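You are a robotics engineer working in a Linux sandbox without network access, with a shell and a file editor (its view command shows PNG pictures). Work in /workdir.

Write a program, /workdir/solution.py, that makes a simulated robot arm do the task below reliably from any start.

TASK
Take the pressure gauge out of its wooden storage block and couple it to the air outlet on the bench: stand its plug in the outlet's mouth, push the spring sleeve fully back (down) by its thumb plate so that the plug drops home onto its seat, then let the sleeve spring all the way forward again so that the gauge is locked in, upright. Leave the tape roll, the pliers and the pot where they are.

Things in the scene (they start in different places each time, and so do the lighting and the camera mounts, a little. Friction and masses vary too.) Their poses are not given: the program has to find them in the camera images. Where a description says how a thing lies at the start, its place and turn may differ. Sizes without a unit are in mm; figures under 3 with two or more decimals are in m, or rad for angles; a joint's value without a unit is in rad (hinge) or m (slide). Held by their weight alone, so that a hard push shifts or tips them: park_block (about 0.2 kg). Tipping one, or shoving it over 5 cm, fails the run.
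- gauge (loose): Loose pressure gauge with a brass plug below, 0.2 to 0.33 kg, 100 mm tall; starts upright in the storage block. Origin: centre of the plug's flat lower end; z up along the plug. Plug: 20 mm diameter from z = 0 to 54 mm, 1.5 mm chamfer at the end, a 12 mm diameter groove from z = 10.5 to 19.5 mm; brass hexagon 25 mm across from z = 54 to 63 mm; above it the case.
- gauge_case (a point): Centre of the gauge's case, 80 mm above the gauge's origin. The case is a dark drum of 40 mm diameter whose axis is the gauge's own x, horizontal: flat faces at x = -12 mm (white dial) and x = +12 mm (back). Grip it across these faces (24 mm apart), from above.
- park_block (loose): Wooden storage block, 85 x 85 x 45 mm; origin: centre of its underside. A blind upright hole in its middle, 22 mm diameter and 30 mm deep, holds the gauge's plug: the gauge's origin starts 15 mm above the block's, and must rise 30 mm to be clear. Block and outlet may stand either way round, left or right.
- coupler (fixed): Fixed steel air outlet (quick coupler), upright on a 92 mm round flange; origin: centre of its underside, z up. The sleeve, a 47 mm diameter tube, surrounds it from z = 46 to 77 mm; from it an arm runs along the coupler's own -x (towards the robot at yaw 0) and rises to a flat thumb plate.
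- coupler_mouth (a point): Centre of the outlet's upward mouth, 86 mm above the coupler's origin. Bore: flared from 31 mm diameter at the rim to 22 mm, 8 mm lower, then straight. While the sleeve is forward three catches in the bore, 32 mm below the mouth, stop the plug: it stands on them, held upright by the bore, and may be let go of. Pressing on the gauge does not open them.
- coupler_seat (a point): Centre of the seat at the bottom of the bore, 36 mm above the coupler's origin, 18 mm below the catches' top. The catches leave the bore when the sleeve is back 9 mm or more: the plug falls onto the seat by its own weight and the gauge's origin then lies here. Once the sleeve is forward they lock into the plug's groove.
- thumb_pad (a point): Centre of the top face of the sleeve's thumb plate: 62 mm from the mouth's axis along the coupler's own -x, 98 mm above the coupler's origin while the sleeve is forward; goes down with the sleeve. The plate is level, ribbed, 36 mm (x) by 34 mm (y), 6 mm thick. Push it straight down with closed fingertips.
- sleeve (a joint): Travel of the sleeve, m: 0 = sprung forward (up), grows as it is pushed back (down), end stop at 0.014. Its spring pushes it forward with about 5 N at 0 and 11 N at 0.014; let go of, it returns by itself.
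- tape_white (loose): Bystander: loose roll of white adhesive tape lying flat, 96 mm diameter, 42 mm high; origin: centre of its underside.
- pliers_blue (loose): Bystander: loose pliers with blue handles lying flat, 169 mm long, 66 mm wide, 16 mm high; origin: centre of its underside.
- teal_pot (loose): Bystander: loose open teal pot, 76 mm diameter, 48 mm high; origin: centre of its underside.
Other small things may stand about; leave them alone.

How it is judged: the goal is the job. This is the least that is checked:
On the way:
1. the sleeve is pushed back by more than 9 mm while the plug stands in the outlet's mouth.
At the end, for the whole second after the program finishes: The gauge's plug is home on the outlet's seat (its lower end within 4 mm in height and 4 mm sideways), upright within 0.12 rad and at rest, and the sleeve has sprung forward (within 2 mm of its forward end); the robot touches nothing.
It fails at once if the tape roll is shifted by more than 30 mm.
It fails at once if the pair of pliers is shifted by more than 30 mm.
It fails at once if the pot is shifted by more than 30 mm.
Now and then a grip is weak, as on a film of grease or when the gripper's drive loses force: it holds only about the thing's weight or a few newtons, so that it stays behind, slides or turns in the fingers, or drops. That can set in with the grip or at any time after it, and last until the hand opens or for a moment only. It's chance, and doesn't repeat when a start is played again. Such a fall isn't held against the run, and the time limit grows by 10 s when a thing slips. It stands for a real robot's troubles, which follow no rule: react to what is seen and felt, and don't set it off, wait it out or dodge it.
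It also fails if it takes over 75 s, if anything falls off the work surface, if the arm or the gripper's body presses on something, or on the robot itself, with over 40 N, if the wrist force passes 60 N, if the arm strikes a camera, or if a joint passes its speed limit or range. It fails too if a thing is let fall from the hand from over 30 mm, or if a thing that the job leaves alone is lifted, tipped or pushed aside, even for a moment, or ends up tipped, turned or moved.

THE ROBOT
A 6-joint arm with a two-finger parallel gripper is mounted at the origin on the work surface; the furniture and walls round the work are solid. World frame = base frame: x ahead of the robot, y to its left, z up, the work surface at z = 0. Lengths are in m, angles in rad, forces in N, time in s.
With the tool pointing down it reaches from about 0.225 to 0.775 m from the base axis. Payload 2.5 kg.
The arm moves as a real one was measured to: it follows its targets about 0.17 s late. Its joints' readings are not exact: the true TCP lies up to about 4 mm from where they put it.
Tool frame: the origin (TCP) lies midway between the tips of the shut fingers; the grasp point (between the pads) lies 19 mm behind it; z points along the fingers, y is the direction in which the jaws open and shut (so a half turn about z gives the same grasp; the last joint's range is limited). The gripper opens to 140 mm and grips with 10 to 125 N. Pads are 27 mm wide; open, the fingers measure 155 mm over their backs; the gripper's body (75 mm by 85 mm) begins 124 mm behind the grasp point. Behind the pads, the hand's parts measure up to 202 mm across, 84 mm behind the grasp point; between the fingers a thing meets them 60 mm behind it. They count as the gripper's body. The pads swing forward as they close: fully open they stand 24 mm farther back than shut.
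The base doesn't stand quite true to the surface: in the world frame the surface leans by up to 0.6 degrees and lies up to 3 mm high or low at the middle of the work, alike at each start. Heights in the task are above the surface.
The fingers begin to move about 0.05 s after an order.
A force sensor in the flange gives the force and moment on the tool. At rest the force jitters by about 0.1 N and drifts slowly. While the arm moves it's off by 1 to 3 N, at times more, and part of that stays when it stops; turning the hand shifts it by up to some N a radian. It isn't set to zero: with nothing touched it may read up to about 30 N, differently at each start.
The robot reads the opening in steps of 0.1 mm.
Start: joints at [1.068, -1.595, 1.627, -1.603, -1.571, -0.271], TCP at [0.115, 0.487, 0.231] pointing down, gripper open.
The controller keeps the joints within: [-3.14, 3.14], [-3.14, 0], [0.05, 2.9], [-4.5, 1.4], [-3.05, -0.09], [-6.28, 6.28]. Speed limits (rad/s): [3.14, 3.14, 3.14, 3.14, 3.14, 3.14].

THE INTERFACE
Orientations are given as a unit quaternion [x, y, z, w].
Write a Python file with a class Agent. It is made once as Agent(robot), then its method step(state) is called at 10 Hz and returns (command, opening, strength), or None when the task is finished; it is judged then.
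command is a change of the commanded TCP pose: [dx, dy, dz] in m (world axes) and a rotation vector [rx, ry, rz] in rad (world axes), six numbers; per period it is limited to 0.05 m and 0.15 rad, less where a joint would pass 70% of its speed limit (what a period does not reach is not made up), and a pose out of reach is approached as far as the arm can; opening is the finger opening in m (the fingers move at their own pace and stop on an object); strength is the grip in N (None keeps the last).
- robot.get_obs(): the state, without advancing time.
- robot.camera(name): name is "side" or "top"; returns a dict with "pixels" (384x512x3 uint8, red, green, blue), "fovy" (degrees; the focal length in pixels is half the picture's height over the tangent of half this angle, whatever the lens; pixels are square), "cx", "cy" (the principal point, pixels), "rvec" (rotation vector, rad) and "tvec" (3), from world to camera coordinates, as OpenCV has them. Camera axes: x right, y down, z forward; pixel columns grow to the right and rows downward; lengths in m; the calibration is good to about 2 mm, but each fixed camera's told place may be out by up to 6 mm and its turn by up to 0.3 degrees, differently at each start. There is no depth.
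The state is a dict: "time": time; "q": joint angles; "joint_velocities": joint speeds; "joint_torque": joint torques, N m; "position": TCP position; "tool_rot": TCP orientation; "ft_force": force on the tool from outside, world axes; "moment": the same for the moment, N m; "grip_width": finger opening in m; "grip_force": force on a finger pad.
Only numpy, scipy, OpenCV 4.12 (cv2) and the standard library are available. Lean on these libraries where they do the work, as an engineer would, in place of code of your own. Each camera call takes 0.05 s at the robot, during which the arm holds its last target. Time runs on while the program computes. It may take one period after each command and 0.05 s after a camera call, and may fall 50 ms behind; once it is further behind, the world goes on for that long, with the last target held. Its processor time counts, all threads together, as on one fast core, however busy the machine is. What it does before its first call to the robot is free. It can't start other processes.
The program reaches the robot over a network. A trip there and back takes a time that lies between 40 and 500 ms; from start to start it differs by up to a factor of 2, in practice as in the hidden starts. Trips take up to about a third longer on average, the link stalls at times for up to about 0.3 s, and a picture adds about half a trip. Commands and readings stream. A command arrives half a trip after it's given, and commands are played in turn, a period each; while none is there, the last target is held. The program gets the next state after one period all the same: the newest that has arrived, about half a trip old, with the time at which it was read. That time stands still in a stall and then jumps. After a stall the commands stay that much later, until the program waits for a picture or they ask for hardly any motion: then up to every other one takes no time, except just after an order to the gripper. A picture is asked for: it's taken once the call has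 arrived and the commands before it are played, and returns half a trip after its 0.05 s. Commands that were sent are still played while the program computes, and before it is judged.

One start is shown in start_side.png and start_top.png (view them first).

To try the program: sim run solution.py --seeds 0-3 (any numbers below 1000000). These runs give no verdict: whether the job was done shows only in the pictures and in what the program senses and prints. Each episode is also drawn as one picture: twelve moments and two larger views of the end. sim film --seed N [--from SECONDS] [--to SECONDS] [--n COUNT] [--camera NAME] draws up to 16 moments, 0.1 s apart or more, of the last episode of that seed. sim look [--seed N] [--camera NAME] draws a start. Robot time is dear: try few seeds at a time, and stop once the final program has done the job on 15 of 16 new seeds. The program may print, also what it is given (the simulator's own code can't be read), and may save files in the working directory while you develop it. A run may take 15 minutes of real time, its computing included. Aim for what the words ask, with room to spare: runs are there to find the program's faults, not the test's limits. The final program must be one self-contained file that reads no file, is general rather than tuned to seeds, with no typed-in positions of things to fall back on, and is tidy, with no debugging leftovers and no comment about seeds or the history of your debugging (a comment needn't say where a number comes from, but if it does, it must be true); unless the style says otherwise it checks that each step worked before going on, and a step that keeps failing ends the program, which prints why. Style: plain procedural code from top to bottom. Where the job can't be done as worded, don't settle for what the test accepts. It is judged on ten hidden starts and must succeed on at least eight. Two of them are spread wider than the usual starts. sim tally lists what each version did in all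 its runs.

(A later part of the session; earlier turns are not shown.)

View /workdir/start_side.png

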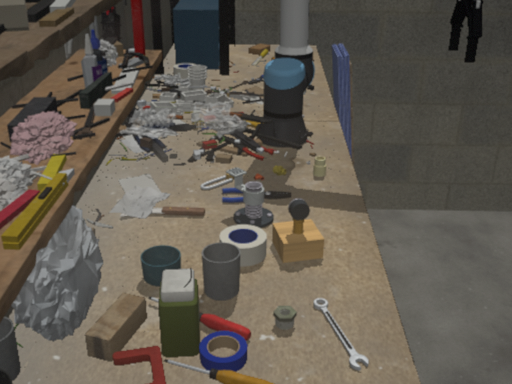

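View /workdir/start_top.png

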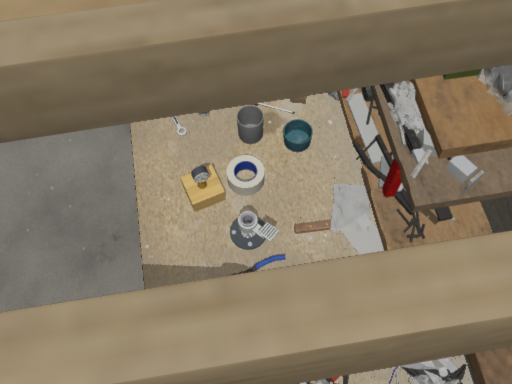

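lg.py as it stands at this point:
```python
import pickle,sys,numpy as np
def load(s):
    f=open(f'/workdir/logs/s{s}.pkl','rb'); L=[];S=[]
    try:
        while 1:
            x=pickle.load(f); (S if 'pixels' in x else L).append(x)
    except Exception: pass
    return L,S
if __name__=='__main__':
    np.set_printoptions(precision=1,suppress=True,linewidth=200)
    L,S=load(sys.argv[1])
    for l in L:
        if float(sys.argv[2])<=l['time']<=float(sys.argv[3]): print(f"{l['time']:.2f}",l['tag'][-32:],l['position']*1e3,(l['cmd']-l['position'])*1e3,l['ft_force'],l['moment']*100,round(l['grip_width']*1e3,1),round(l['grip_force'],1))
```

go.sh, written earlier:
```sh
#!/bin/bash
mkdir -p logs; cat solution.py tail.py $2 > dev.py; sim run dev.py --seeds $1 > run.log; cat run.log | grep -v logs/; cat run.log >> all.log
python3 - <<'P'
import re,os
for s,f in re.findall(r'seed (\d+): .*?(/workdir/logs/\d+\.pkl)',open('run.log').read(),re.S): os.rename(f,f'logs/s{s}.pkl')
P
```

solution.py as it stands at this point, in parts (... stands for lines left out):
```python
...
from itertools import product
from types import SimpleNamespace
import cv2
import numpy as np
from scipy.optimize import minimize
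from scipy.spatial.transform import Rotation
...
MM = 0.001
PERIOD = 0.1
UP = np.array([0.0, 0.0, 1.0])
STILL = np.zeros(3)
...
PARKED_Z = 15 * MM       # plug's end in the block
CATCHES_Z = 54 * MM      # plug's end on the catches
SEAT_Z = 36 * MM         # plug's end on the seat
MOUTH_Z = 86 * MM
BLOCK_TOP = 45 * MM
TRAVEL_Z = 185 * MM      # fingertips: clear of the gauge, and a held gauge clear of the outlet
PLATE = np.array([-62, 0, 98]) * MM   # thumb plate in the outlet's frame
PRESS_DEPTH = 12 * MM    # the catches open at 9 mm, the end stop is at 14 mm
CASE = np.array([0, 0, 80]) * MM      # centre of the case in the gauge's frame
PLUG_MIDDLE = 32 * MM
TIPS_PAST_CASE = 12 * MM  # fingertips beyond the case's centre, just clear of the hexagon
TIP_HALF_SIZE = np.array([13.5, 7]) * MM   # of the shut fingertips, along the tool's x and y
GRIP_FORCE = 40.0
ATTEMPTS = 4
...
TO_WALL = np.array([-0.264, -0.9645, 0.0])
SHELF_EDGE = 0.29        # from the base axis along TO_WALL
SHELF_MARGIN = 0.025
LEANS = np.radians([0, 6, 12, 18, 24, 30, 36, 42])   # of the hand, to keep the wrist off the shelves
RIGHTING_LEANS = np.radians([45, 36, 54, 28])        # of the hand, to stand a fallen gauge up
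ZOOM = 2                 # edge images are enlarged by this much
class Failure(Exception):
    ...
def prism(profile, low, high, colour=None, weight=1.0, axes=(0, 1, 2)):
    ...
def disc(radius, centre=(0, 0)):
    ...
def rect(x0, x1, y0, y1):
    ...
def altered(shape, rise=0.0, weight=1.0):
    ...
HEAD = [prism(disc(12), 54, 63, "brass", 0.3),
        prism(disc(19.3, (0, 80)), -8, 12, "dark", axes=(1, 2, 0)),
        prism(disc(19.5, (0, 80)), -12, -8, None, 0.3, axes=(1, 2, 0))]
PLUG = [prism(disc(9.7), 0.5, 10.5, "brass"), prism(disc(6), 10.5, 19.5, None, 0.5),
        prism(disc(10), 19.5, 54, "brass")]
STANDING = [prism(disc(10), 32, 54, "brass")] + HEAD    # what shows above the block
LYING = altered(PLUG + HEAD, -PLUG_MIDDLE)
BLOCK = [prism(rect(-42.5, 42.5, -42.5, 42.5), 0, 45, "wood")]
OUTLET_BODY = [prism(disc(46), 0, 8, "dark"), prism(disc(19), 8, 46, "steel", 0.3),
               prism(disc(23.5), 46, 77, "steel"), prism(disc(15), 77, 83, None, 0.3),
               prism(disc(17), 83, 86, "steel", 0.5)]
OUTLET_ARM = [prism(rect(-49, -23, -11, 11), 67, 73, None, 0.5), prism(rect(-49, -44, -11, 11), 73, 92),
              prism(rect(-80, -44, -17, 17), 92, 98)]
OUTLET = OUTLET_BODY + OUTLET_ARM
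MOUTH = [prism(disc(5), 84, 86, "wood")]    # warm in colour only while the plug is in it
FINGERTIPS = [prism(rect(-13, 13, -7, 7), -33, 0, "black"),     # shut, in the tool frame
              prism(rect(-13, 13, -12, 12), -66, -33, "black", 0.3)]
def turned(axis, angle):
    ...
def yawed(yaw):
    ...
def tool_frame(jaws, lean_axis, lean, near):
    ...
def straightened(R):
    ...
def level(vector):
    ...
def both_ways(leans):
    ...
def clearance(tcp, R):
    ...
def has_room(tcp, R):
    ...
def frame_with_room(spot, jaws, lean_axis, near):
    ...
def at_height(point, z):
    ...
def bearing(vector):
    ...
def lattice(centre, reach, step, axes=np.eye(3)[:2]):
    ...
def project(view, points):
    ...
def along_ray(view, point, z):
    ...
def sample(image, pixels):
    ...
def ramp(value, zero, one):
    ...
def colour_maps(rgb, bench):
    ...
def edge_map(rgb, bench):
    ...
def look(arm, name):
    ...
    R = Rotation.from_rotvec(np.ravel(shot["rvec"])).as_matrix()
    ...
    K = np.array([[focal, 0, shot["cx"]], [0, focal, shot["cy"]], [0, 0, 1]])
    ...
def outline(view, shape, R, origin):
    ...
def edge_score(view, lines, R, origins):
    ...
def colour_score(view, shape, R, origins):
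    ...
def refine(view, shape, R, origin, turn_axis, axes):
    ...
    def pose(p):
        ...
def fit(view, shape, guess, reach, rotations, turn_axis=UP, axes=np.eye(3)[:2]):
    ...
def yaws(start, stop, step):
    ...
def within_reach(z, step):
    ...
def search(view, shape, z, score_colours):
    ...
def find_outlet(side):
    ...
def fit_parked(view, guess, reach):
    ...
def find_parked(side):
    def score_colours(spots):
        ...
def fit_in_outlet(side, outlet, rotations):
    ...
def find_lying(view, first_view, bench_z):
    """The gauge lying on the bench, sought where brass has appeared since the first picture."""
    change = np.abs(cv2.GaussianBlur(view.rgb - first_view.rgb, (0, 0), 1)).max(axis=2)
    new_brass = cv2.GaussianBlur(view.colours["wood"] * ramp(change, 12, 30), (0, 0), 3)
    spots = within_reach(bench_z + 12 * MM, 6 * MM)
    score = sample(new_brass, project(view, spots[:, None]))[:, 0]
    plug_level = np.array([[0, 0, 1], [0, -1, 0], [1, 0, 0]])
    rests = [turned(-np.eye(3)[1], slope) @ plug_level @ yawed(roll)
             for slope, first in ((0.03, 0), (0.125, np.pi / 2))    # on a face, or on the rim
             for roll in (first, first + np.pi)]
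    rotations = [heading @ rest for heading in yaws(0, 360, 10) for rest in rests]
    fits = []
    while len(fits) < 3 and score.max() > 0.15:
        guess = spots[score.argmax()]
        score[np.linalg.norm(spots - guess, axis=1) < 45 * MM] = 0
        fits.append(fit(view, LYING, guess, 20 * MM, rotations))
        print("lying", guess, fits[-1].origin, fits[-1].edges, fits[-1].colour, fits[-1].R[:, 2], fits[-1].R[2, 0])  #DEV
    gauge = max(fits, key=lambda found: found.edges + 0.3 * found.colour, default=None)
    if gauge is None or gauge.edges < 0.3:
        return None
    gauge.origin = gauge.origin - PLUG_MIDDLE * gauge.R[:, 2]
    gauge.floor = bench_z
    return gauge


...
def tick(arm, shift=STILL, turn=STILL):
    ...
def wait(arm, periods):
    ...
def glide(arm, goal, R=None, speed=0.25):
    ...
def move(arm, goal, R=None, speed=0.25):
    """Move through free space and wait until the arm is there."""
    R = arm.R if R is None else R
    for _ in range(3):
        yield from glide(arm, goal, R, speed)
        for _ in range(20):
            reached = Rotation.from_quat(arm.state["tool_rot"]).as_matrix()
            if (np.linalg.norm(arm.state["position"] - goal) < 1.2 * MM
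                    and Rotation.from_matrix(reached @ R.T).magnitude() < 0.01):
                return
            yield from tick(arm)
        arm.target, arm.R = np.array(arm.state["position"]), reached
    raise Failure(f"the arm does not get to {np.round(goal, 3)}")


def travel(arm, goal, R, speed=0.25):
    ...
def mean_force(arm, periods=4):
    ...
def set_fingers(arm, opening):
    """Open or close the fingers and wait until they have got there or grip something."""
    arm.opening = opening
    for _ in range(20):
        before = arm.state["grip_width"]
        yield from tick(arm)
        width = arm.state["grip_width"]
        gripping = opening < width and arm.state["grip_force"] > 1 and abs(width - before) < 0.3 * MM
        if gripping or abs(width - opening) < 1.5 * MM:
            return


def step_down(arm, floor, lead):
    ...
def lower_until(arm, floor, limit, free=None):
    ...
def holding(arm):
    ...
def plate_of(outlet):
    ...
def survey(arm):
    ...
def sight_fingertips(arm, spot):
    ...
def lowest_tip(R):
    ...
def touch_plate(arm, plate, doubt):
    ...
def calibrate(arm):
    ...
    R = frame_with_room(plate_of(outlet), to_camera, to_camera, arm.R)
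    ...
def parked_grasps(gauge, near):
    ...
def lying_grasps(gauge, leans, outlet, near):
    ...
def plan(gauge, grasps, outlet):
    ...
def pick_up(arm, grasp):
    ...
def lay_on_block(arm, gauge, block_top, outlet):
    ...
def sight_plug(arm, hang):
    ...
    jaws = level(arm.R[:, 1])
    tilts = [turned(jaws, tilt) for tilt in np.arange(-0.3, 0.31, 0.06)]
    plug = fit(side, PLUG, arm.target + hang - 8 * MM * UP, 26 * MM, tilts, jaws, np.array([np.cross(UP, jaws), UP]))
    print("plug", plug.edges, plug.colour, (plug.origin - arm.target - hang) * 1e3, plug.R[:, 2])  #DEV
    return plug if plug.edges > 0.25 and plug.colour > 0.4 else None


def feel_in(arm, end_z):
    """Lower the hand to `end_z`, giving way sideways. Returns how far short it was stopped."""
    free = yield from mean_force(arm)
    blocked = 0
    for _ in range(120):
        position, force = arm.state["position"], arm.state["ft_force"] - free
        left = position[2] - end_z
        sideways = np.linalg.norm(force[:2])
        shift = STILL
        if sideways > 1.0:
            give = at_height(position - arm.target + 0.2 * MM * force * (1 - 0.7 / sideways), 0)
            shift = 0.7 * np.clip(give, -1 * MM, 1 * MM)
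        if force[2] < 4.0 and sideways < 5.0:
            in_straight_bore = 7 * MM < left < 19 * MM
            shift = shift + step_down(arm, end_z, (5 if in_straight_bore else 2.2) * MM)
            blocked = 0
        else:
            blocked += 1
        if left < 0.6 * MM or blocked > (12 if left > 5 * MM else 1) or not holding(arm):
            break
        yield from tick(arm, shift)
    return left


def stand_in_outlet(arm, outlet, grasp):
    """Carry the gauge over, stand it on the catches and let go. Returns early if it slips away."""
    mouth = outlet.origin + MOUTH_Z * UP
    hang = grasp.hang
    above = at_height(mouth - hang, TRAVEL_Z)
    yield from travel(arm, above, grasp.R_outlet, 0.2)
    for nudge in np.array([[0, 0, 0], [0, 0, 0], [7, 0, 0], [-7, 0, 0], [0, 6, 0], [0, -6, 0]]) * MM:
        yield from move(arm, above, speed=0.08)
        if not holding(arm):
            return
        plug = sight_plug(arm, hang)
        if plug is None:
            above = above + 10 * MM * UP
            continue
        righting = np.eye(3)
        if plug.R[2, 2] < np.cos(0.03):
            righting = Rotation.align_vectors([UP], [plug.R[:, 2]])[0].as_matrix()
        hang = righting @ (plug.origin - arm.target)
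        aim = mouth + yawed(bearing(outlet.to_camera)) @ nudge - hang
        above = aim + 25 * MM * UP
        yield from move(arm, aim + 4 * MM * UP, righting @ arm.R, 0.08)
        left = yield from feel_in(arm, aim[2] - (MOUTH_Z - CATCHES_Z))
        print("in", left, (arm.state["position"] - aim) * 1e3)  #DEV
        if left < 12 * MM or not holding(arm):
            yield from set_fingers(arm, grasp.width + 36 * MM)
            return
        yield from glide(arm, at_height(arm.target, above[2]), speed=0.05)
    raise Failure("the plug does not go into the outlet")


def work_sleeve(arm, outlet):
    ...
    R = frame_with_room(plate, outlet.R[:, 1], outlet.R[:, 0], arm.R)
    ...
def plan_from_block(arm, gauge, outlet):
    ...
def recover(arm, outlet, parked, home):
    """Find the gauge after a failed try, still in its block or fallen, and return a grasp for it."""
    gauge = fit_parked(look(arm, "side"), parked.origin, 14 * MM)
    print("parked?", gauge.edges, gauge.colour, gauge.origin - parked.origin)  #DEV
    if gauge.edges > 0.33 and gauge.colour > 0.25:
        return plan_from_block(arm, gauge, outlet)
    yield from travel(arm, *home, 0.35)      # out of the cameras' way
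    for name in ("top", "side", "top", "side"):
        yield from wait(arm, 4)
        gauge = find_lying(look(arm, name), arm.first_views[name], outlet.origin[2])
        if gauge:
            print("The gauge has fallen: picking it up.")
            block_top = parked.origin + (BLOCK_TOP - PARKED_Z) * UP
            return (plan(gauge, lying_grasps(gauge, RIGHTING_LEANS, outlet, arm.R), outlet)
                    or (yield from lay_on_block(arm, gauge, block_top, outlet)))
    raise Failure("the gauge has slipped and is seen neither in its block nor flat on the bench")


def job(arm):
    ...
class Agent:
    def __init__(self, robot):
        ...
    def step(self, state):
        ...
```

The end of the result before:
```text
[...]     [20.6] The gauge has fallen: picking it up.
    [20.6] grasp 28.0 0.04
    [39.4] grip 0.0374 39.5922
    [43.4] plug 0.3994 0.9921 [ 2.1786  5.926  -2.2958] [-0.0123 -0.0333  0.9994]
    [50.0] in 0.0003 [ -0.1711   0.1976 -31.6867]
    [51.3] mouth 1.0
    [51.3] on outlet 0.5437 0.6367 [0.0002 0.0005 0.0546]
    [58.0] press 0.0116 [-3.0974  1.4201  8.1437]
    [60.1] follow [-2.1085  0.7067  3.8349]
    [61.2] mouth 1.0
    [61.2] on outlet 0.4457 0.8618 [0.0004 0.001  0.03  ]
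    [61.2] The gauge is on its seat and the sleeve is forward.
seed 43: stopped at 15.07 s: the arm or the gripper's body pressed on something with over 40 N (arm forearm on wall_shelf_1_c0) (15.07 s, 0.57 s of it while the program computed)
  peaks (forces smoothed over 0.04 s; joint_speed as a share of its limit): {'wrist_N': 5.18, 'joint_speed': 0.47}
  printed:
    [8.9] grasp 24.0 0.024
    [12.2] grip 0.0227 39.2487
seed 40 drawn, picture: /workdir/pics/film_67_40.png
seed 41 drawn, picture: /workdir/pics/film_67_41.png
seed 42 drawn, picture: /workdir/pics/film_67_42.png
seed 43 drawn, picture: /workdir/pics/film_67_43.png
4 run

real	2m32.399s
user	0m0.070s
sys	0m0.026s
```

```bash
cd /workdir; python3 lg.py 41 20 43 | awk 'NR%6==0' | cut -c1-150; python3 lg.py 41 44 48.2 | cut -c1-150;  python3 lg.py 41 51.5 54.5 | cut -c1-150
```

View /workdir/pics/film_67_40.png

```text
23.23 pick_up/travel/glide [118.5 483.  231. ] [ 2.1 -1.8 -0.4] [-2.   1.5  5.5] [ 3.2 12.8 -2.2] 140.0 0.0
23.83 pick_up/travel/glide [144.  458.8 228.6] [ 57.4 -55.   -5.6] [-3.6  1.4  6. ] [16.1 22.7 -3.7] 64.0 0.0
24.43 pick_up/travel/glide [252.7 355.9 218.3] [ 94.2 -91.4  -8.9] [-2.4  2.9  6.1] [40.2 22.5 -4.2] 64.0 0.0
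25.03 pick_up/travel/glide [406.9 208.8 203.7] [ 91.1 -88.9  -8.5] [-0.2  0.2  6.7] [75.5 23.  -3.3] 64.0 0.0
25.64 pick_up/travel/glide [544.9  75.9 190.7] [ 47.9 -46.8  -4.5] [-2.9  0.4  4.9] [104.5  34.4  -7.7] 64.0 0.0
26.23 pick_up/move/glide [606.7  15.7 184.9] [ -1.    1.2 -25.7] [-3.2  0.7  5.9] [114.   38.2  -7. ] 64.0 0.0
26.84 pick_up/move/glide [609.7  13.2 118.6] [ -4.1   3.6 -55.5] [-3.1  1.2  4.8] [115.7  40.6  -6.7] 64.0 0.0
27.43 pick_up/move [609.3  13.1  60.3] [-3.6  3.7 -0.3] [-3.3  0.1  4.8] [118.1  41.9  -8.9] 64.0 0.0
27.95 pick_up/move [609.3  13.2  59.8] [-3.7  3.7  0.2] [-2.7  0.6  5. ] [116.9  41.8  -6.9] 64.0 0.0
28.64 pick_up/move [609.3  13.2  59.8] [-3.7  3.7  0.2] [-2.9  0.5  5.3] [117.1  43.6  -9. ] 64.0 0.0
29.23 pick_up/move [609.3  13.2  59.8] [-3.6  3.6  0.2] [-2.7  0.3  4.9] [117.5  42.   -7.1] 64.0 0.0
29.83 pick_up/lower_until/mean_force [605.7  16.8  60. ] [-0.  0. -0.] [-1.6  0.   4.2] [116.8  40.2  -4.1] 64.0 0.0
30.43 pick_up/lower_until [605.7  16.8  57.9] [-0.  0. -3.] [-2.7  0.8  4.5] [118.9  41.9  -5.9] 64.0 0.0
31.03 pick_up/lower_until [605.7  16.8  53.4] [ 0.  0. -3.] [-2.3  0.4  5.7] [114.8  41.1  -6.5] 64.0 0.0
31.63 pick_up/lower_until [605.7  16.8  48.8] [ 0.  0. -3.] [-2.7  0.6  4.8] [117.1  42.5  -6.5] 64.0 0.0
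32.23 pick_up/lower_until [605.7  16.8  44.3] [ 0.  0. -3.] [-2.9 -0.5  5.8] [112.8  42.7  -7.3] 64.0 0.0
32.83 pick_up/lower_until [605.7  16.8  39.6] [ 0.  0. -3.] [-2.8  0.3  5. ] [115.5  43.8  -8. ] 64.0 0.0
33.44 pick_up/lower_until [605.7  16.8  35. ] [ 0.  0. -3.] [-2.5  0.1  5.7] [115.4  42.7  -7.3] 64.0 0.0
34.03 pick_up/lower_until [605.7  16.8  30.5] [ 0.  0. -3.] [-2.6  0.4  4.9] [117.   42.9  -6.5] 64.0 0.0
34.64 pick_up/lower_until [605.7  16.8  26. ] [ 0.  0. -3.] [-2.9 -0.   4.4] [117.5  41.4  -7.3] 64.0 0.0
35.23 pick_up/lower_until [605.7  16.8  21.5] [ 0.  0. -3.] [-2.4 -0.5  4.5] [118.   40.3  -5.5] 64.0 0.0
35.83 pick_up/lower_until [605.7  16.8  17. ] [ 0.  0. -3.] [-2.8  0.5  5.3] [113.8  42.2  -6.9] 64.0 0.0
36.43 pick_up [605.6  16.8  12.6] [ 0.   0.  -0.5] [-2.4 -0.   5.2] [116.   42.2  -6.9] 64.0 0.0
36.85 pick_up/set_fingers [605.7  16.8  12.1] [ 0.  0. -0.] [-2.1 -0.1  5.2] [115.5  41.1  -7.5] 53.5 0.0
37.63 pick_up/glide [605.7  16.8  12.2] [-0.   0.   1.6] [-2.5  0.2  5.1] [110.8  33.1  -1.5] 39.5 6.0
38.23 pick_up/glide [605.4  16.9  17.9] [ 0.3 -0.1 63.9] [-2.1  0.   2.2] [184.6  60.6  -7.4] 36.6 45.9
38.84 pick_up/glide [605.8  17.   94.3] [-0.1 -0.2 76.2] [-2.6  1.1  1. ] [178.8  55.2  -6.7] 36.6 45.9
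39.42 let/stand_in_outlet/travel/glide [605.7  17.  173.8] [-1.8 -2.6 11.2] [-3.1  0.4  2.7] [172.1  56.2  -7.4] 36.6 45.9
40.03 let/stand_in_outlet/travel/glide [602.7  12.9 184.6] [-12.  -17.4   0.4] [-2.5  0.7  2.5] [176.5  54.   -5.4] 36.6 45.9
40.64 let/stand_in_outlet/travel/glide [587.9  -8.  184.6] [-19.4 -27.6   0.4] [-2.2 -0.7  2.1] [154.7  41.8  -5. ] 36.6 45.9
41.24 let/stand_in_outlet/travel/glide [565.4 -40.  184.7] [-20.3 -28.8   0.3] [-2.5 -0.4  1.3] [140.1   3.   -4.5] 36.6 45.9
41.82 let/stand_in_outlet/travel/glide [543.3 -71.1 184.6] [-15.1 -21.5   0.4] [-2.4 -0.6  2.3] [144.9 -34.5  -2.3] 36.6 45.9
42.44 utlet/stand_in_outlet/move/glide [527.  -94.1 184.7] [-3.6 -5.4  0.3] [-1.5  0.3  2.3] [167.8 -54.4  -0.9] 36.6 45.9
44.01 and_in_outlet/feel_in/mean_force [524.3 -96.2 164.3] [ 0.1 -0.1  0.2] [-1.7  0.5  2.8] [176.2 -58.9  -0.9] 36.6 45.9
44.13 and_in_outlet/feel_in/mean_force [524.3 -96.2 164.2] [ 0.1 -0.1  0.2] [-1.8  0.5  3.2] [177.7 -58.6  -2.9] 36.6 45.9
44.22 n_outlet/stand_in_outlet/feel_in [524.3 -96.2 164.2] [ 0.1 -0.1 -0.5] [-1.7  0.4  2.9] [175.8 -59.9  -2.8] 36.6 45.9
44.33 n_outlet/stand_in_outlet/feel_in [524.3 -96.2 164.2] [ 0.1 -0.1 -1.2] [-2.   0.5  3.1] [178.8 -58.5  -3.1] 36.6 45.9
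44.43 n_outlet/stand_in_outlet/feel_in [524.3 -96.2 164.2] [ 0.1 -0.1 -1.9] [-1.9  0.1  3.2] [176.  -58.3  -2.9] 36.6 45.9
44.52 n_outlet/stand_in_outlet/feel_in [524.3 -96.2 163.9] [ 0.1 -0.1 -2.2] [-1.4  0.2  3.5] [176.2 -59.3  -1.9] 36.6 45.9
44.61 n_outlet/stand_in_outlet/feel_in [524.3 -96.2 163.4] [ 0.1 -0.1 -2.2] [-1.1  0.4  3.3] [177.2 -58.2  -1.9] 36.6 45.9
44.73 n_outlet/stand_in_outlet/feel_in [524.3 -96.2 162.6] [ 0.1 -0.1 -2.1] [-1.   0.2  2.8] [180.1 -60.9  -0.5] 36.6 45.9
44.83 n_outlet/stand_in_outlet/feel_in [524.3 -96.2 162. ] [ 0.1 -0.1 -2.2] [-1.5 -0.   2.9] [177.5 -60.9  -0.6] 36.6 45.9
44.92 n_outlet/stand_in_outlet/feel_in [524.3 -96.2 161.4] [ 0.1 -0.1 -2.2] [-1.2  0.   2.5] [177.1 -58.6  -1. ] 36.6 45.9
45.03 n_outlet/stand_in_outlet/feel_in [524.3 -96.2 160.8] [ 0.1 -0.1 -2.2] [-1.5 -0.1  2.2] [178.  -59.   -0.6] 36.6 45.9
45.12 n_outlet/stand_in_outlet/feel_in [524.3 -96.2 160.2] [ 0.  -0.1 -2.2] [-1.7 -0.7  2.3] [177.4 -58.8  -2.5] 36.6 45.9
45.23 n_outlet/stand_in_outlet/feel_in [524.3 -96.2 159.5] [ 0.  -0.1 -2.2] [-1.7 -0.1  1.9] [177.3 -58.   -2. ] 36.6 45.9
45.33 n_outlet/stand_in_outlet/feel_in [524.3 -96.2 158.9] [ 0.  -0.1 -2.2] [-1.7 -0.1  2.2] [179.  -59.   -3.1] 36.6 45.9
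45.42 n_outlet/stand_in_outlet/feel_in [524.3 -96.2 158.3] [ 0.1 -0.1 -2.2] [-1.8 -0.6  2.3] [177.8 -58.   -3.2] 36.6 45.9
45.53 n_outlet/stand_in_outlet/feel_in [524.3 -96.1 157.6] [ 0.1 -0.1 -2.2] [-1.7  0.3  1.9] [178.1 -60.5  -2.3] 36.6 45.9
45.63 n_outlet/stand_in_outlet/feel_in [524.2 -96.1 156.9] [ 0.1 -0.1 -2.2] [-1.4  0.3  2.7] [177.9 -59.5  -3. ] 36.6 45.9
45.73 n_outlet/stand_in_outlet/feel_in [524.2 -96.1 156.4] [ 0.1 -0.1 -2.2] [-1.2  0.3  2.5] [178.8 -60.   -2. ] 36.6 45.9
45.83 n_outlet/stand_in_outlet/feel_in [524.2 -96.1 155.7] [ 0.1 -0.1 -2.2] [-1.5  0.5  2.2] [176.8 -60.3  -2.2] 36.6 45.9
45.92 n_outlet/stand_in_outlet/feel_in [524.2 -96.1 155.1] [ 0.1 -0.1 -2.2] [-1.7  0.5  2.6] [177.4 -58.4  -2.7] 36.6 45.9
46.02 n_outlet/stand_in_outlet/feel_in [524.2 -96.1 154.5] [ 0.1 -0.1 -2.2] [-1.9  0.1  2.8] [178.1 -59.5  -3.6] 36.6 45.9
46.12 n_outlet/stand_in_outlet/feel_in [524.2 -96.1 153.8] [ 0.1 -0.1 -2.2] [-1.9 -0.2  2.8] [174.4 -57.8  -2.8] 36.6 45.9
46.21 n_outlet/stand_in_outlet/feel_in [524.2 -96.1 153.3] [ 0.1 -0.1 -2.2] [-1.3 -0.1  2.8] [176.9 -59.9  -1.8] 36.6 45.9
46.33 n_outlet/stand_in_outlet/feel_in [524.2 -96.1 152.5] [ 0.1 -0.1 -2.2] [-1.5  0.   2.8] [178.1 -60.8  -3.5] 36.6 45.9
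46.42 n_outlet/stand_in_outlet/feel_in [524.2 -96.1 152. ] [ 0.1 -0.1 -2.2] [-1.7  0.7  3.7] [174.  -48.6 -10.4] 36.6 45.9
46.53 n_outlet/stand_in_outlet/feel_in [524.2 -96.1 151.3] [ 0.1 -0.1 -2.2] [-0.9  0.4  2.9] [181.9 -55.6  -7.3] 36.6 45.9
46.63 n_outlet/stand_in_outlet/feel_in [524.2 -96.1 150.6] [ 0.1 -0.1 -2.2] [-1.4 -0.2  2.4] [182.  -56.   -6.5] 36.6 45.9
46.73 n_outlet/stand_in_outlet/feel_in [524.2 -96.1 150.1] [ 0.1 -0.1 -2.2] [-1.8  0.   2.7] [181.4 -55.7  -5.4] 36.6 45.9
46.83 n_outlet/stand_in_outlet/feel_in [524.3 -96.2 149.7] [-0.   0.1 -1.8] [-2.5  1.3  8.4] [ 71.4  25.9 -45.4] 36.6 46.3
46.92 n_outlet/stand_in_outlet/feel_in [524.4 -96.3 149.5] [-0.3  0.3 -1.6] [-3.7  2.7 13.5] [-11.9  96.7 -83.6] 36.6 46.6
47.03 n_outlet/stand_in_outlet/feel_in [524.5 -96.4 149.3] [-0.5  0.6 -1.4] [-5.1  4.  19. ] [-101.6  178.  -128.2] 36.6 46.9
47.12 n_outlet/stand_in_outlet/feel_in [524.5 -96.5 149.2] [-0.6  0.6 -1.3] [-5.5  3.8 20.1] [-124.1  196.3 -137. ] 36.6 47.0
47.23 n_outlet/stand_in_outlet/feel_in [524.4 -96.4 149.2] [-0.6  0.6 -1.3] [-5.3  4.1 19.9] [-131.   183.2 -127.2] 36.6 47.0
47.33 n_outlet/stand_in_outlet/feel_in [524.3 -96.3 149.1] [-0.4  0.5 -1.3] [-4.1  3.7 18.8] [-127.9  158.2 -107.2] 36.6 47.0
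47.43 n_outlet/stand_in_outlet/feel_in [524.3 -96.2 149.1] [-0.4  0.5 -1.3] [-4.1  3.6 19. ] [-124.3  135.8  -90.8] 36.6 46.9
47.52 n_outlet/stand_in_outlet/feel_in [524.2 -96.1 149.1] [-0.3  0.5 -1.3] [-3.4  3.5 18.9] [-124.5  122.8  -80.7] 36.6 46.9
47.63 n_outlet/stand_in_outlet/feel_in [524.2 -96.1 149.1] [-0.3  0.4 -1.3] [-3.2  2.7 18.6] [-125.   121.   -79.3] 36.6 46.9
47.73 n_outlet/stand_in_outlet/feel_in [524.2 -96.  149.1] [-0.3  0.4 -1.3] [-3.4  2.8 18.2] [-123.5  121.7  -79.1] 36.6 46.9
47.83 n_outlet/stand_in_outlet/feel_in [524.3 -96.  149.1] [-0.2  0.4 -1.3] [-3.1  2.8 18. ] [-124.9  122.7  -78.6] 36.6 46.9
47.92 n_outlet/stand_in_outlet/feel_in [524.3 -96.  149.1] [-0.2  0.3 -1.3] [-3.1  2.3 18.1] [-126.6  129.2  -86.4] 36.6 46.9
48.02 _in_outlet/stand_in_outlet/glide [524.3 -96.  149.1] [-0.2  0.3 -0.1] [-3.5  3.  18.1] [-125.9  133.3  -88.2] 36.6 46.9
48.12 _in_outlet/stand_in_outlet/glide [524.3 -96.  149.1] [-0.3  0.3  3.2] [-3.6  3.1 18.6] [-126.4  134.7  -90.2] 36.6 46.9
51.57 n_outlet/stand_in_outlet/feel_in [524.4 -96.  159.3] [ 0.1 -0.1 -2.2] [-1.7 -0.5  2.6] [175.5 -59.8  -4.4] 36.6 45.9
51.66 n_outlet/stand_in_outlet/feel_in [524.4 -96.  158.8] [ 0.1 -0.1 -2.2] [-1.5 -0.6  2.9] [176.3 -58.8  -1.6] 36.6 45.9
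51.77 n_outlet/stand_in_outlet/feel_in [524.4 -96.  158.1] [ 0.1 -0.1 -2.2] [-1.7 -0.1  2.8] [174.9 -59.2  -3.7] 36.6 45.9
51.87 n_outlet/stand_in_outlet/feel_in [524.4 -96.  157.5] [ 0.1 -0.1 -2.2] [-0.7  0.   2.9] [176.8 -60.5  -0.8] 36.6 45.9
51.97 n_outlet/stand_in_outlet/feel_in [524.4 -96.  156.9] [ 0.1 -0.1 -2.2] [-1.2 -0.   2.3] [177.7 -58.7  -3.4] 36.6 45.9
52.05 n_outlet/stand_in_outlet/feel_in [524.4 -96.  156.4] [ 0.1 -0.1 -2.2] [-1.5  0.6  2.5] [178.  -58.7  -1.9] 36.6 45.9
52.17 n_outlet/stand_in_outlet/feel_in [524.4 -96.  155.6] [ 0.1 -0.1 -2.2] [-1.7  0.4  2.5] [176.6 -60.1  -2.1] 36.6 45.9
52.27 n_outlet/stand_in_outlet/feel_in [524.4 -96.  155. ] [ 0.1 -0.1 -2.2] [-1.3 -0.1  2.9] [175.8 -59.1  -0.8] 36.6 45.9
52.37 n_outlet/stand_in_outlet/feel_in [524.4 -96.  154.4] [ 0.1 -0.1 -2.2] [-1.6 -0.   2.2] [177.7 -60.3  -3.4] 36.6 45.9
52.47 n_outlet/stand_in_outlet/feel_in [524.4 -96.  153.8] [ 0.1 -0.1 -2.2] [-1.2  0.4  2.2] [178.  -58.6  -2.7] 36.6 45.9
52.58 n_outlet/stand_in_outlet/feel_in [524.4 -96.  153.1] [ 0.1 -0.1 -2.2] [-1.5 -0.1  2.6] [178.2 -57.5  -2.9] 36.6 45.9
52.66 n_outlet/stand_in_outlet/feel_in [524.4 -96.  152.6] [ 0.1 -0.1 -2.2] [-1.3 -0.5  2.5] [177.5 -57.1  -4.1] 36.6 45.9
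52.77 n_outlet/stand_in_outlet/feel_in [524.3 -96.  151.9] [ 0.1 -0.1 -2.2] [-2.3  0.1  2.8] [181.7 -48.3 -12.6] 36.6 45.9
52.88 n_outlet/stand_in_outlet/feel_in [524.3 -96.  151.2] [ 0.1 -0.1 -2.2] [-1.9  0.5  2.6] [182.1 -51.5  -9.3] 36.6 45.9
52.97 n_outlet/stand_in_outlet/feel_in [524.3 -96.  150.7] [ 0.1 -0.1 -2.2] [-2.  -0.   2.9] [181.  -50.2  -8.1] 36.6 45.9
53.06 n_outlet/stand_in_outlet/feel_in [524.3 -96.  150.1] [ 0.1 -0.1 -2.2] [-1.8  0.2  2.4] [181.7 -53.2  -7.1] 36.6 45.9
53.17 n_outlet/stand_in_outlet/feel_in [524.4 -96.1 149.7] [-0.2  0.2 -1.8] [-3.5  1.8  8.2] [ 80.2  27.3 -49.4] 36.6 46.3
53.27 n_outlet/stand_in_outlet/feel_in [524.5 -96.2 149.5] [-0.5  0.4 -1.6] [-4.9  2.6 12.9] [  0.4 102.7 -90.5] 36.6 46.6
53.38 n_outlet/stand_in_outlet/feel_in [524.5 -96.3 149.3] [-0.7  0.6 -1.4] [-6.   3.8 17.4] [ -83.5  173.9 -126.6] 36.6 46.9
53.47 n_outlet/stand_in_outlet/feel_in [524.5 -96.3 149.2] [-0.8  0.6 -1.3] [-6.   4.  19.2] [-110.5  181.9 -129.7] 36.6 46.9
53.58 n_outlet/stand_in_outlet/feel_in [524.4 -96.2 149.2] [-0.6  0.6 -1.2] [-4.9  3.9 18.8] [-115.5  155.5 -106.6] 36.6 46.9
53.65 n_outlet/stand_in_outlet/feel_in [524.3 -96.1 149.2] [-0.5  0.5 -1.2] [-4.6  3.3 18.2] [-114.6  133.4  -91.2] 36.6 46.9
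53.75 n_outlet/stand_in_outlet/feel_in [524.2 -96.  149.1] [-0.4  0.5 -1.2] [-4.2  3.1 17.6] [-110.6  108.9  -70.7] 36.6 46.9
53.87 n_outlet/stand_in_outlet/feel_in [524.2 -96.  149.1] [-0.4  0.4 -1.2] [-3.7  2.7 17.3] [-108.    99.8  -60.9] 36.6 46.9
53.96 n_outlet/stand_in_outlet/feel_in [524.2 -95.9 149.1] [-0.3  0.4 -1.2] [-3.6  2.6 17. ] [-108.9   97.6  -63.4] 36.6 46.9
54.08 n_outlet/stand_in_outlet/feel_in [524.2 -95.9 149.1] [-0.3  0.4 -1.2] [-3.4  2.8 17.2] [-109.6   95.   -62.3] 36.6 46.8
54.17 n_outlet/stand_in_outlet/feel_in [524.2 -95.9 149.1] [-0.3  0.4 -1.2] [-3.4  2.6 17.3] [-111.9   97.8  -61.9] 36.6 46.8
54.27 n_outlet/stand_in_outlet/feel_in [524.2 -95.9 149.1] [-0.3  0.3 -1.2] [-3.4  2.5 16.9] [-110.6  100.6  -63.7] 36.6 46.9
54.36 _in_outlet/stand_in_outlet/glide [524.2 -95.9 149.1] [-0.3  0.3 -0.1] [-3.8  2.2 17. ] [-110.8  102.8  -65. ] 36.6 46.9
54.47 _in_outlet/stand_in_outlet/glide [524.3 -95.8 149.1] [-0.3  0.3  3.1] [-3.9  2.8 17. ] [-110.8  105.3  -68.4] 36.6 46.9
```

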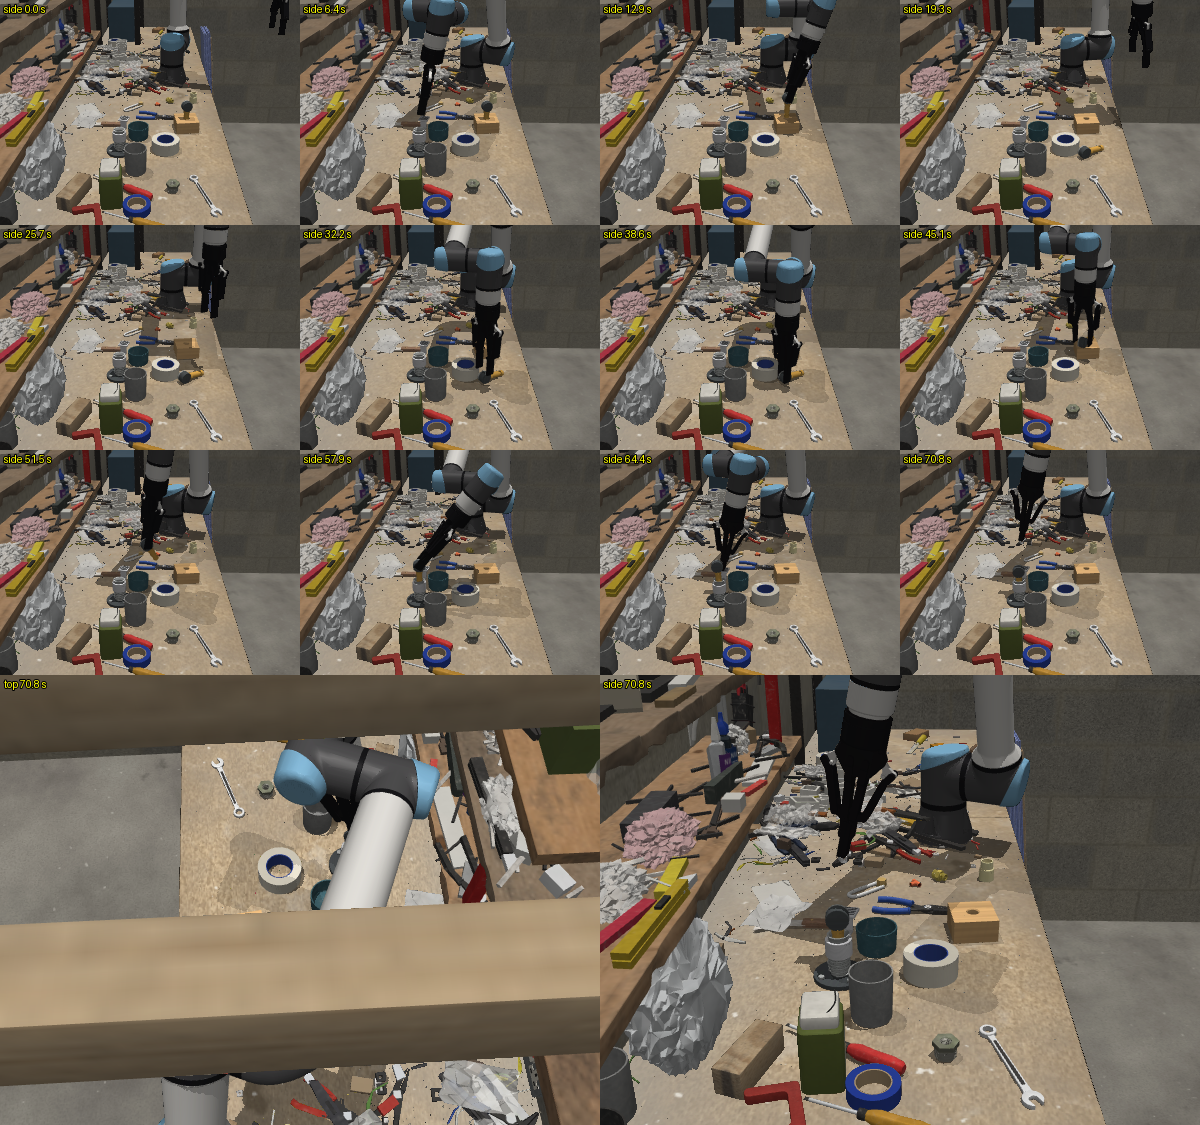

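```bash
cd /workdir; python3 - <<'E'
s=open('solution.py').read()
a=s.index("def feel_in"); b=s.index("def stand_in_outlet")
s=s[:a]+'''def slide_off_ledge(arm, free, heading):
    """Circle under a light load, starting towards `heading`, until the plug slips off what it stands on."""
    centre = at_height(arm.target, arm.state["position"][2] - 0.3 * MM)
    for count in range(28):
        spot = centre + min(0.8 * (count + 1), 2.2) * MM * yawed(heading + 0.3 * max(0, count - 4))[:, 0]
        yield from tick(arm, spot - arm.target)
        if arm.state["ft_force"][2] - free[2] < 1.5:
            print("ledge", count)  #DEV
            return True
    return False


def feel_in(arm, end_z):
    """Lower the hand to `end_z`, giving way sideways. Returns how far short it was stopped."""
    free = yield from mean_force(arm)
    pushed, ledges = STILL, 0
    for _ in range(120):
        position, force = arm.state["position"], arm.state["ft_force"] - free
        left = position[2] - end_z
        if left < 0.6 * MM or not holding(arm):
            break
        if force[2] > 4.0:
            ledges += 1
            if left < 4 * MM or ledges > 5 or not (yield from slide_off_ledge(arm, free, bearing(pushed))):
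                break
            continue
        if force[2] < 2.0:
            pushed = 0.7 * pushed + force
        shift = STILL
        sideways = np.linalg.norm(force[:2])
        if sideways > 1.0:
            give = at_height(position - arm.target + 0.2 * MM * force * (1 - 0.7 / sideways), 0)
            shift = 0.7 * np.clip(give, -1 * MM, 1 * MM)
        if sideways < 5.0:
            in_straight_bore = 7 * MM < left < 18 * MM
            shift = shift + step_down(arm, end_z, (5 if in_straight_bore else 2.2) * MM)
        yield from tick(arm, shift)
    return left


'''+s[b:]
s=s.replace('''    for _ in range(20):
        before = arm.state["grip_width"]
        yield from tick(arm)
        width = arm.state["grip_width"]
        gripping = opening < width and arm.state["grip_force"] > 1 and abs(width - before) < 0.3 * MM
        if gripping''','''    for _ in range(15):
        before = arm.state
        yield from tick(arm)
        width = arm.state["grip_width"]
        steady = arm.state["time"] > before["time"] and abs(width - before["grip_width"]) < 0.3 * MM
        gripping = steady and opening < width and arm.state["grip_force"] > GRIP_FORCE / 2
        if gripping''')
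s=s.replace("*home, 0.35)","*home, 0.3)")
s=s.replace("while len(fits) < 3 and score.max() > 0.15:","while len(fits) < 3 and score.max() > 0.15 and not any(found.edges > 0.42 for found in fits):")
open('solution.py','w').write(s)
E
cat > stress.py <<'E'

_real=stand_in_outlet
def stand_in_outlet(arm,outlet,grasp):
    mouth=outlet.origin+MOUTH_Z*UP; rng=np.random.default_rng()
    yield from travel(arm,at_height(mouth-grasp.hang,TRAVEL_Z),grasp.R_outlet,.2); yield from move(arm,arm.target)
    hang=sight_plug(arm,grasp.hang).origin-arm.target; a=rng.uniform(0,6.3)
    while _T[0]<62:
        a+=2.4; off=yawed(a)[:,0]*rng.uniform(2,6.5)*MM; aim=mouth-hang+off; t=_T[0]
        yield from move(arm,aim+4*MM*UP,speed=.08); f0=arm.state['ft_force']; n=len(_L)
        left=yield from feel_in(arm,aim[2]-.032)
        print('off',off*1e3,'left',left*1e3,'end',(arm.state['position']-aim+off)*1e3,'t',_T[0]-t,'peak',max(np.linalg.norm(l['ft_force']-f0) for l in _L[n:]))
        yield from glide(arm,at_height(arm.target,aim[2]+5*MM),speed=.08)
    raise Failure('test over')
E
time ./go.sh 41,44,35 stress.py | grep -v 'tips\|touch\|cal '
```

```text
seed 41: ran (70.08 s, 0.49 s of it while the program computed)
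  peaks (forces smoothed over 0.04 s; joint_speed as a share of its limit): {'wrist_N': 16.53, 'joint_speed': 0.42}
  printed:
    [9.0] grasp 6.0 0.024
    [12.0] grip 0.0227 38.9912
    [14.4] plug 0.4525 0.9849 [-0.0139 -0.0423 -1.6575] [0.0008 0.0023 1.    ]
    [18.1] ledge 0
    [19.4] ledge 5
    [22.4] off [ 2.3287 -1.7981  0.    ] left 0.5306 end [ -0.2151   1.7811 -31.4694] t 8.0667 peak 16.0153
    [27.3] ledge 2
    [30.4] off [-0.7314  4.2184  0.    ] left 0.4869 end [ -1.0211   1.7703 -31.5131] t 7.425 peak 17.6351
    [34.8] ledge 11
    [35.9] ledge 2
    [37.4] ledge 6
    [40.3] off [-3.3188 -5.1787  0.    ] left 0.3613 end [ -1.4968   0.0719 -31.6387] t 9.2916 peak 16.4737
    [45.6] ledge 15
    [48.5] ledge 18
    [51.5] off [3.9959 1.0599 0.    ] left 0.0712 end [ -0.153    1.2545 -31.9288] t 10.6 peak 18.6494
    [55.7] ledge 2
    [57.0] ledge 2
    [60.0] off [-4.0846  2.1385  0.    ] left 0.3081 end [ -1.0668   1.4132 -31.6919] t 7.9 peak 12.1025
    [64.0] ledge 1
    [65.2] ledge 4
    [68.0] off [ 1.0988 -3.0395  0.    ] left 0.1918 end [ -1.3964   0.4312 -31.8082] t 7.425 peak 18.3959
    [68.6] Giving up: test over.
seed 44: ran (66.88 s, 0.49 s of it while the program computed)
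  peaks (forces smoothed over 0.04 s; joint_speed as a share of its limit): {'wrist_N': 15.7, 'joint_speed': 0.38}
  printed:
    [9.0] grasp 12.0 0.024
    [12.1] grip 0.0226 38.9982
    [14.9] plug 0.4896 0.9844 [-0.3238 -0.8936 -1.1233] [-0.0013 -0.0036  1.    ]
    [18.6] ledge 3
    [20.3] ledge 5
    [23.2] off [ 2.4489 -4.5007  0.    ] left 0.5121 end [ -0.076    0.1864 -31.4879] t 8.2833 peak 17.5532
    [27.6] ledge 9
    [28.7] ledge 2
    [31.6] off [1.1642 4.6909 0.    ] left 0.2913 end [ -0.1546   1.1242 -31.7087] t 7.7917 peak 10.128
    [35.5] ledge 4
    [36.1] ledge 0
    [37.2] ledge 4
    [39.9] off [-4.6659 -3.0967  0.    ] left 0.4731 end [ -0.5733  -0.0961 -31.5269] t 7.7 peak 14.4749
    [44.4] ledge 9
    [47.9] off [ 4.3593 -0.6841  0.    ] left 0.3535 end [  1.2595   0.1301 -31.6465] t 7.4083 peak 10.5709
    [52.8] ledge 12
    [54.3] ledge 2
    [57.2] off [-3.4727  4.3515  0.    ] left 0.4896 end [ -0.9319   0.7158 -31.5104] t 8.7917 peak 16.7203
    [61.7] ledge 4
    [64.8] off [-0.1972 -2.8941  0.    ] left 0.5411 end [ -0.0657  -0.3051 -31.4589] t 7.0083 peak 15.5169
    [65.4] Giving up: test over.
seed 35: ran (68.18 s, 0.53 s of it while the program computed)
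  peaks (forces smoothed over 0.04 s; joint_speed as a share of its limit): {'wrist_N': 13.58, 'joint_speed': 0.36}
  printed:
    [9.5] grasp 18.0 0.024
    [13.0] grip 0.0226 38.9007
    [15.9] plug 0.4419 0.984 [-0.0845 -0.6407 -3.6616] [0.0016 0.0122 0.9999]
    [19.8] ledge 3
    [21.2] ledge 4
    [23.6] off [-1.7567 -4.3728  0.    ] left 0.3571 end [ -1.0774   0.8376 -31.6429] t 7.7083 peak 14.5362
    [27.5] ledge 1
    [28.7] ledge 4
    [31.2] off [3.6237 1.738  0.    ] left 0.4866 end [ -0.5495   1.53   -31.5134] t 7.0 peak 12.4987
    [36.3] ledge 13
    [37.5] ledge 2
    [40.1] off [-5.0351  1.5266  0.    ] left 0.4384 end [ -1.3093   1.2287 -31.5616] t 8.3 peak 12.6349
    [44.5] ledge 10
    [45.5] ledge 2
    [47.0] ledge 5
    [49.8] off [ 2.912  -4.9156  0.    ] left 0.2483 end [ -0.5767   0.3134 -31.7517] t 9.1 peak 17.5522
    [54.2] ledge 0
    [55.4] ledge 4
    [58.2] off [1.0254 4.888  0.    ] left 0.5134 end [ -1.0848   1.2596 -31.4866] t 7.8083 peak 11.3899
    [63.4] ledge 5
    [66.1] off [-2.1714 -1.5582  0.    ] left 0.4783 end [ -0.9399   0.8506 -31.5217] t 7.3 peak 14.5701
    [66.7] Giving up: test over.
seed 35 drawn, picture: /workdir/pics/film_70_35.png
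seed 41 drawn, picture: /workdir/pics/film_70_41.png
seed 44 drawn, picture: /workdir/pics/film_70_44.png
3 run

real	1m59.365s
user	0m0.065s
sys	0m0.027s
```

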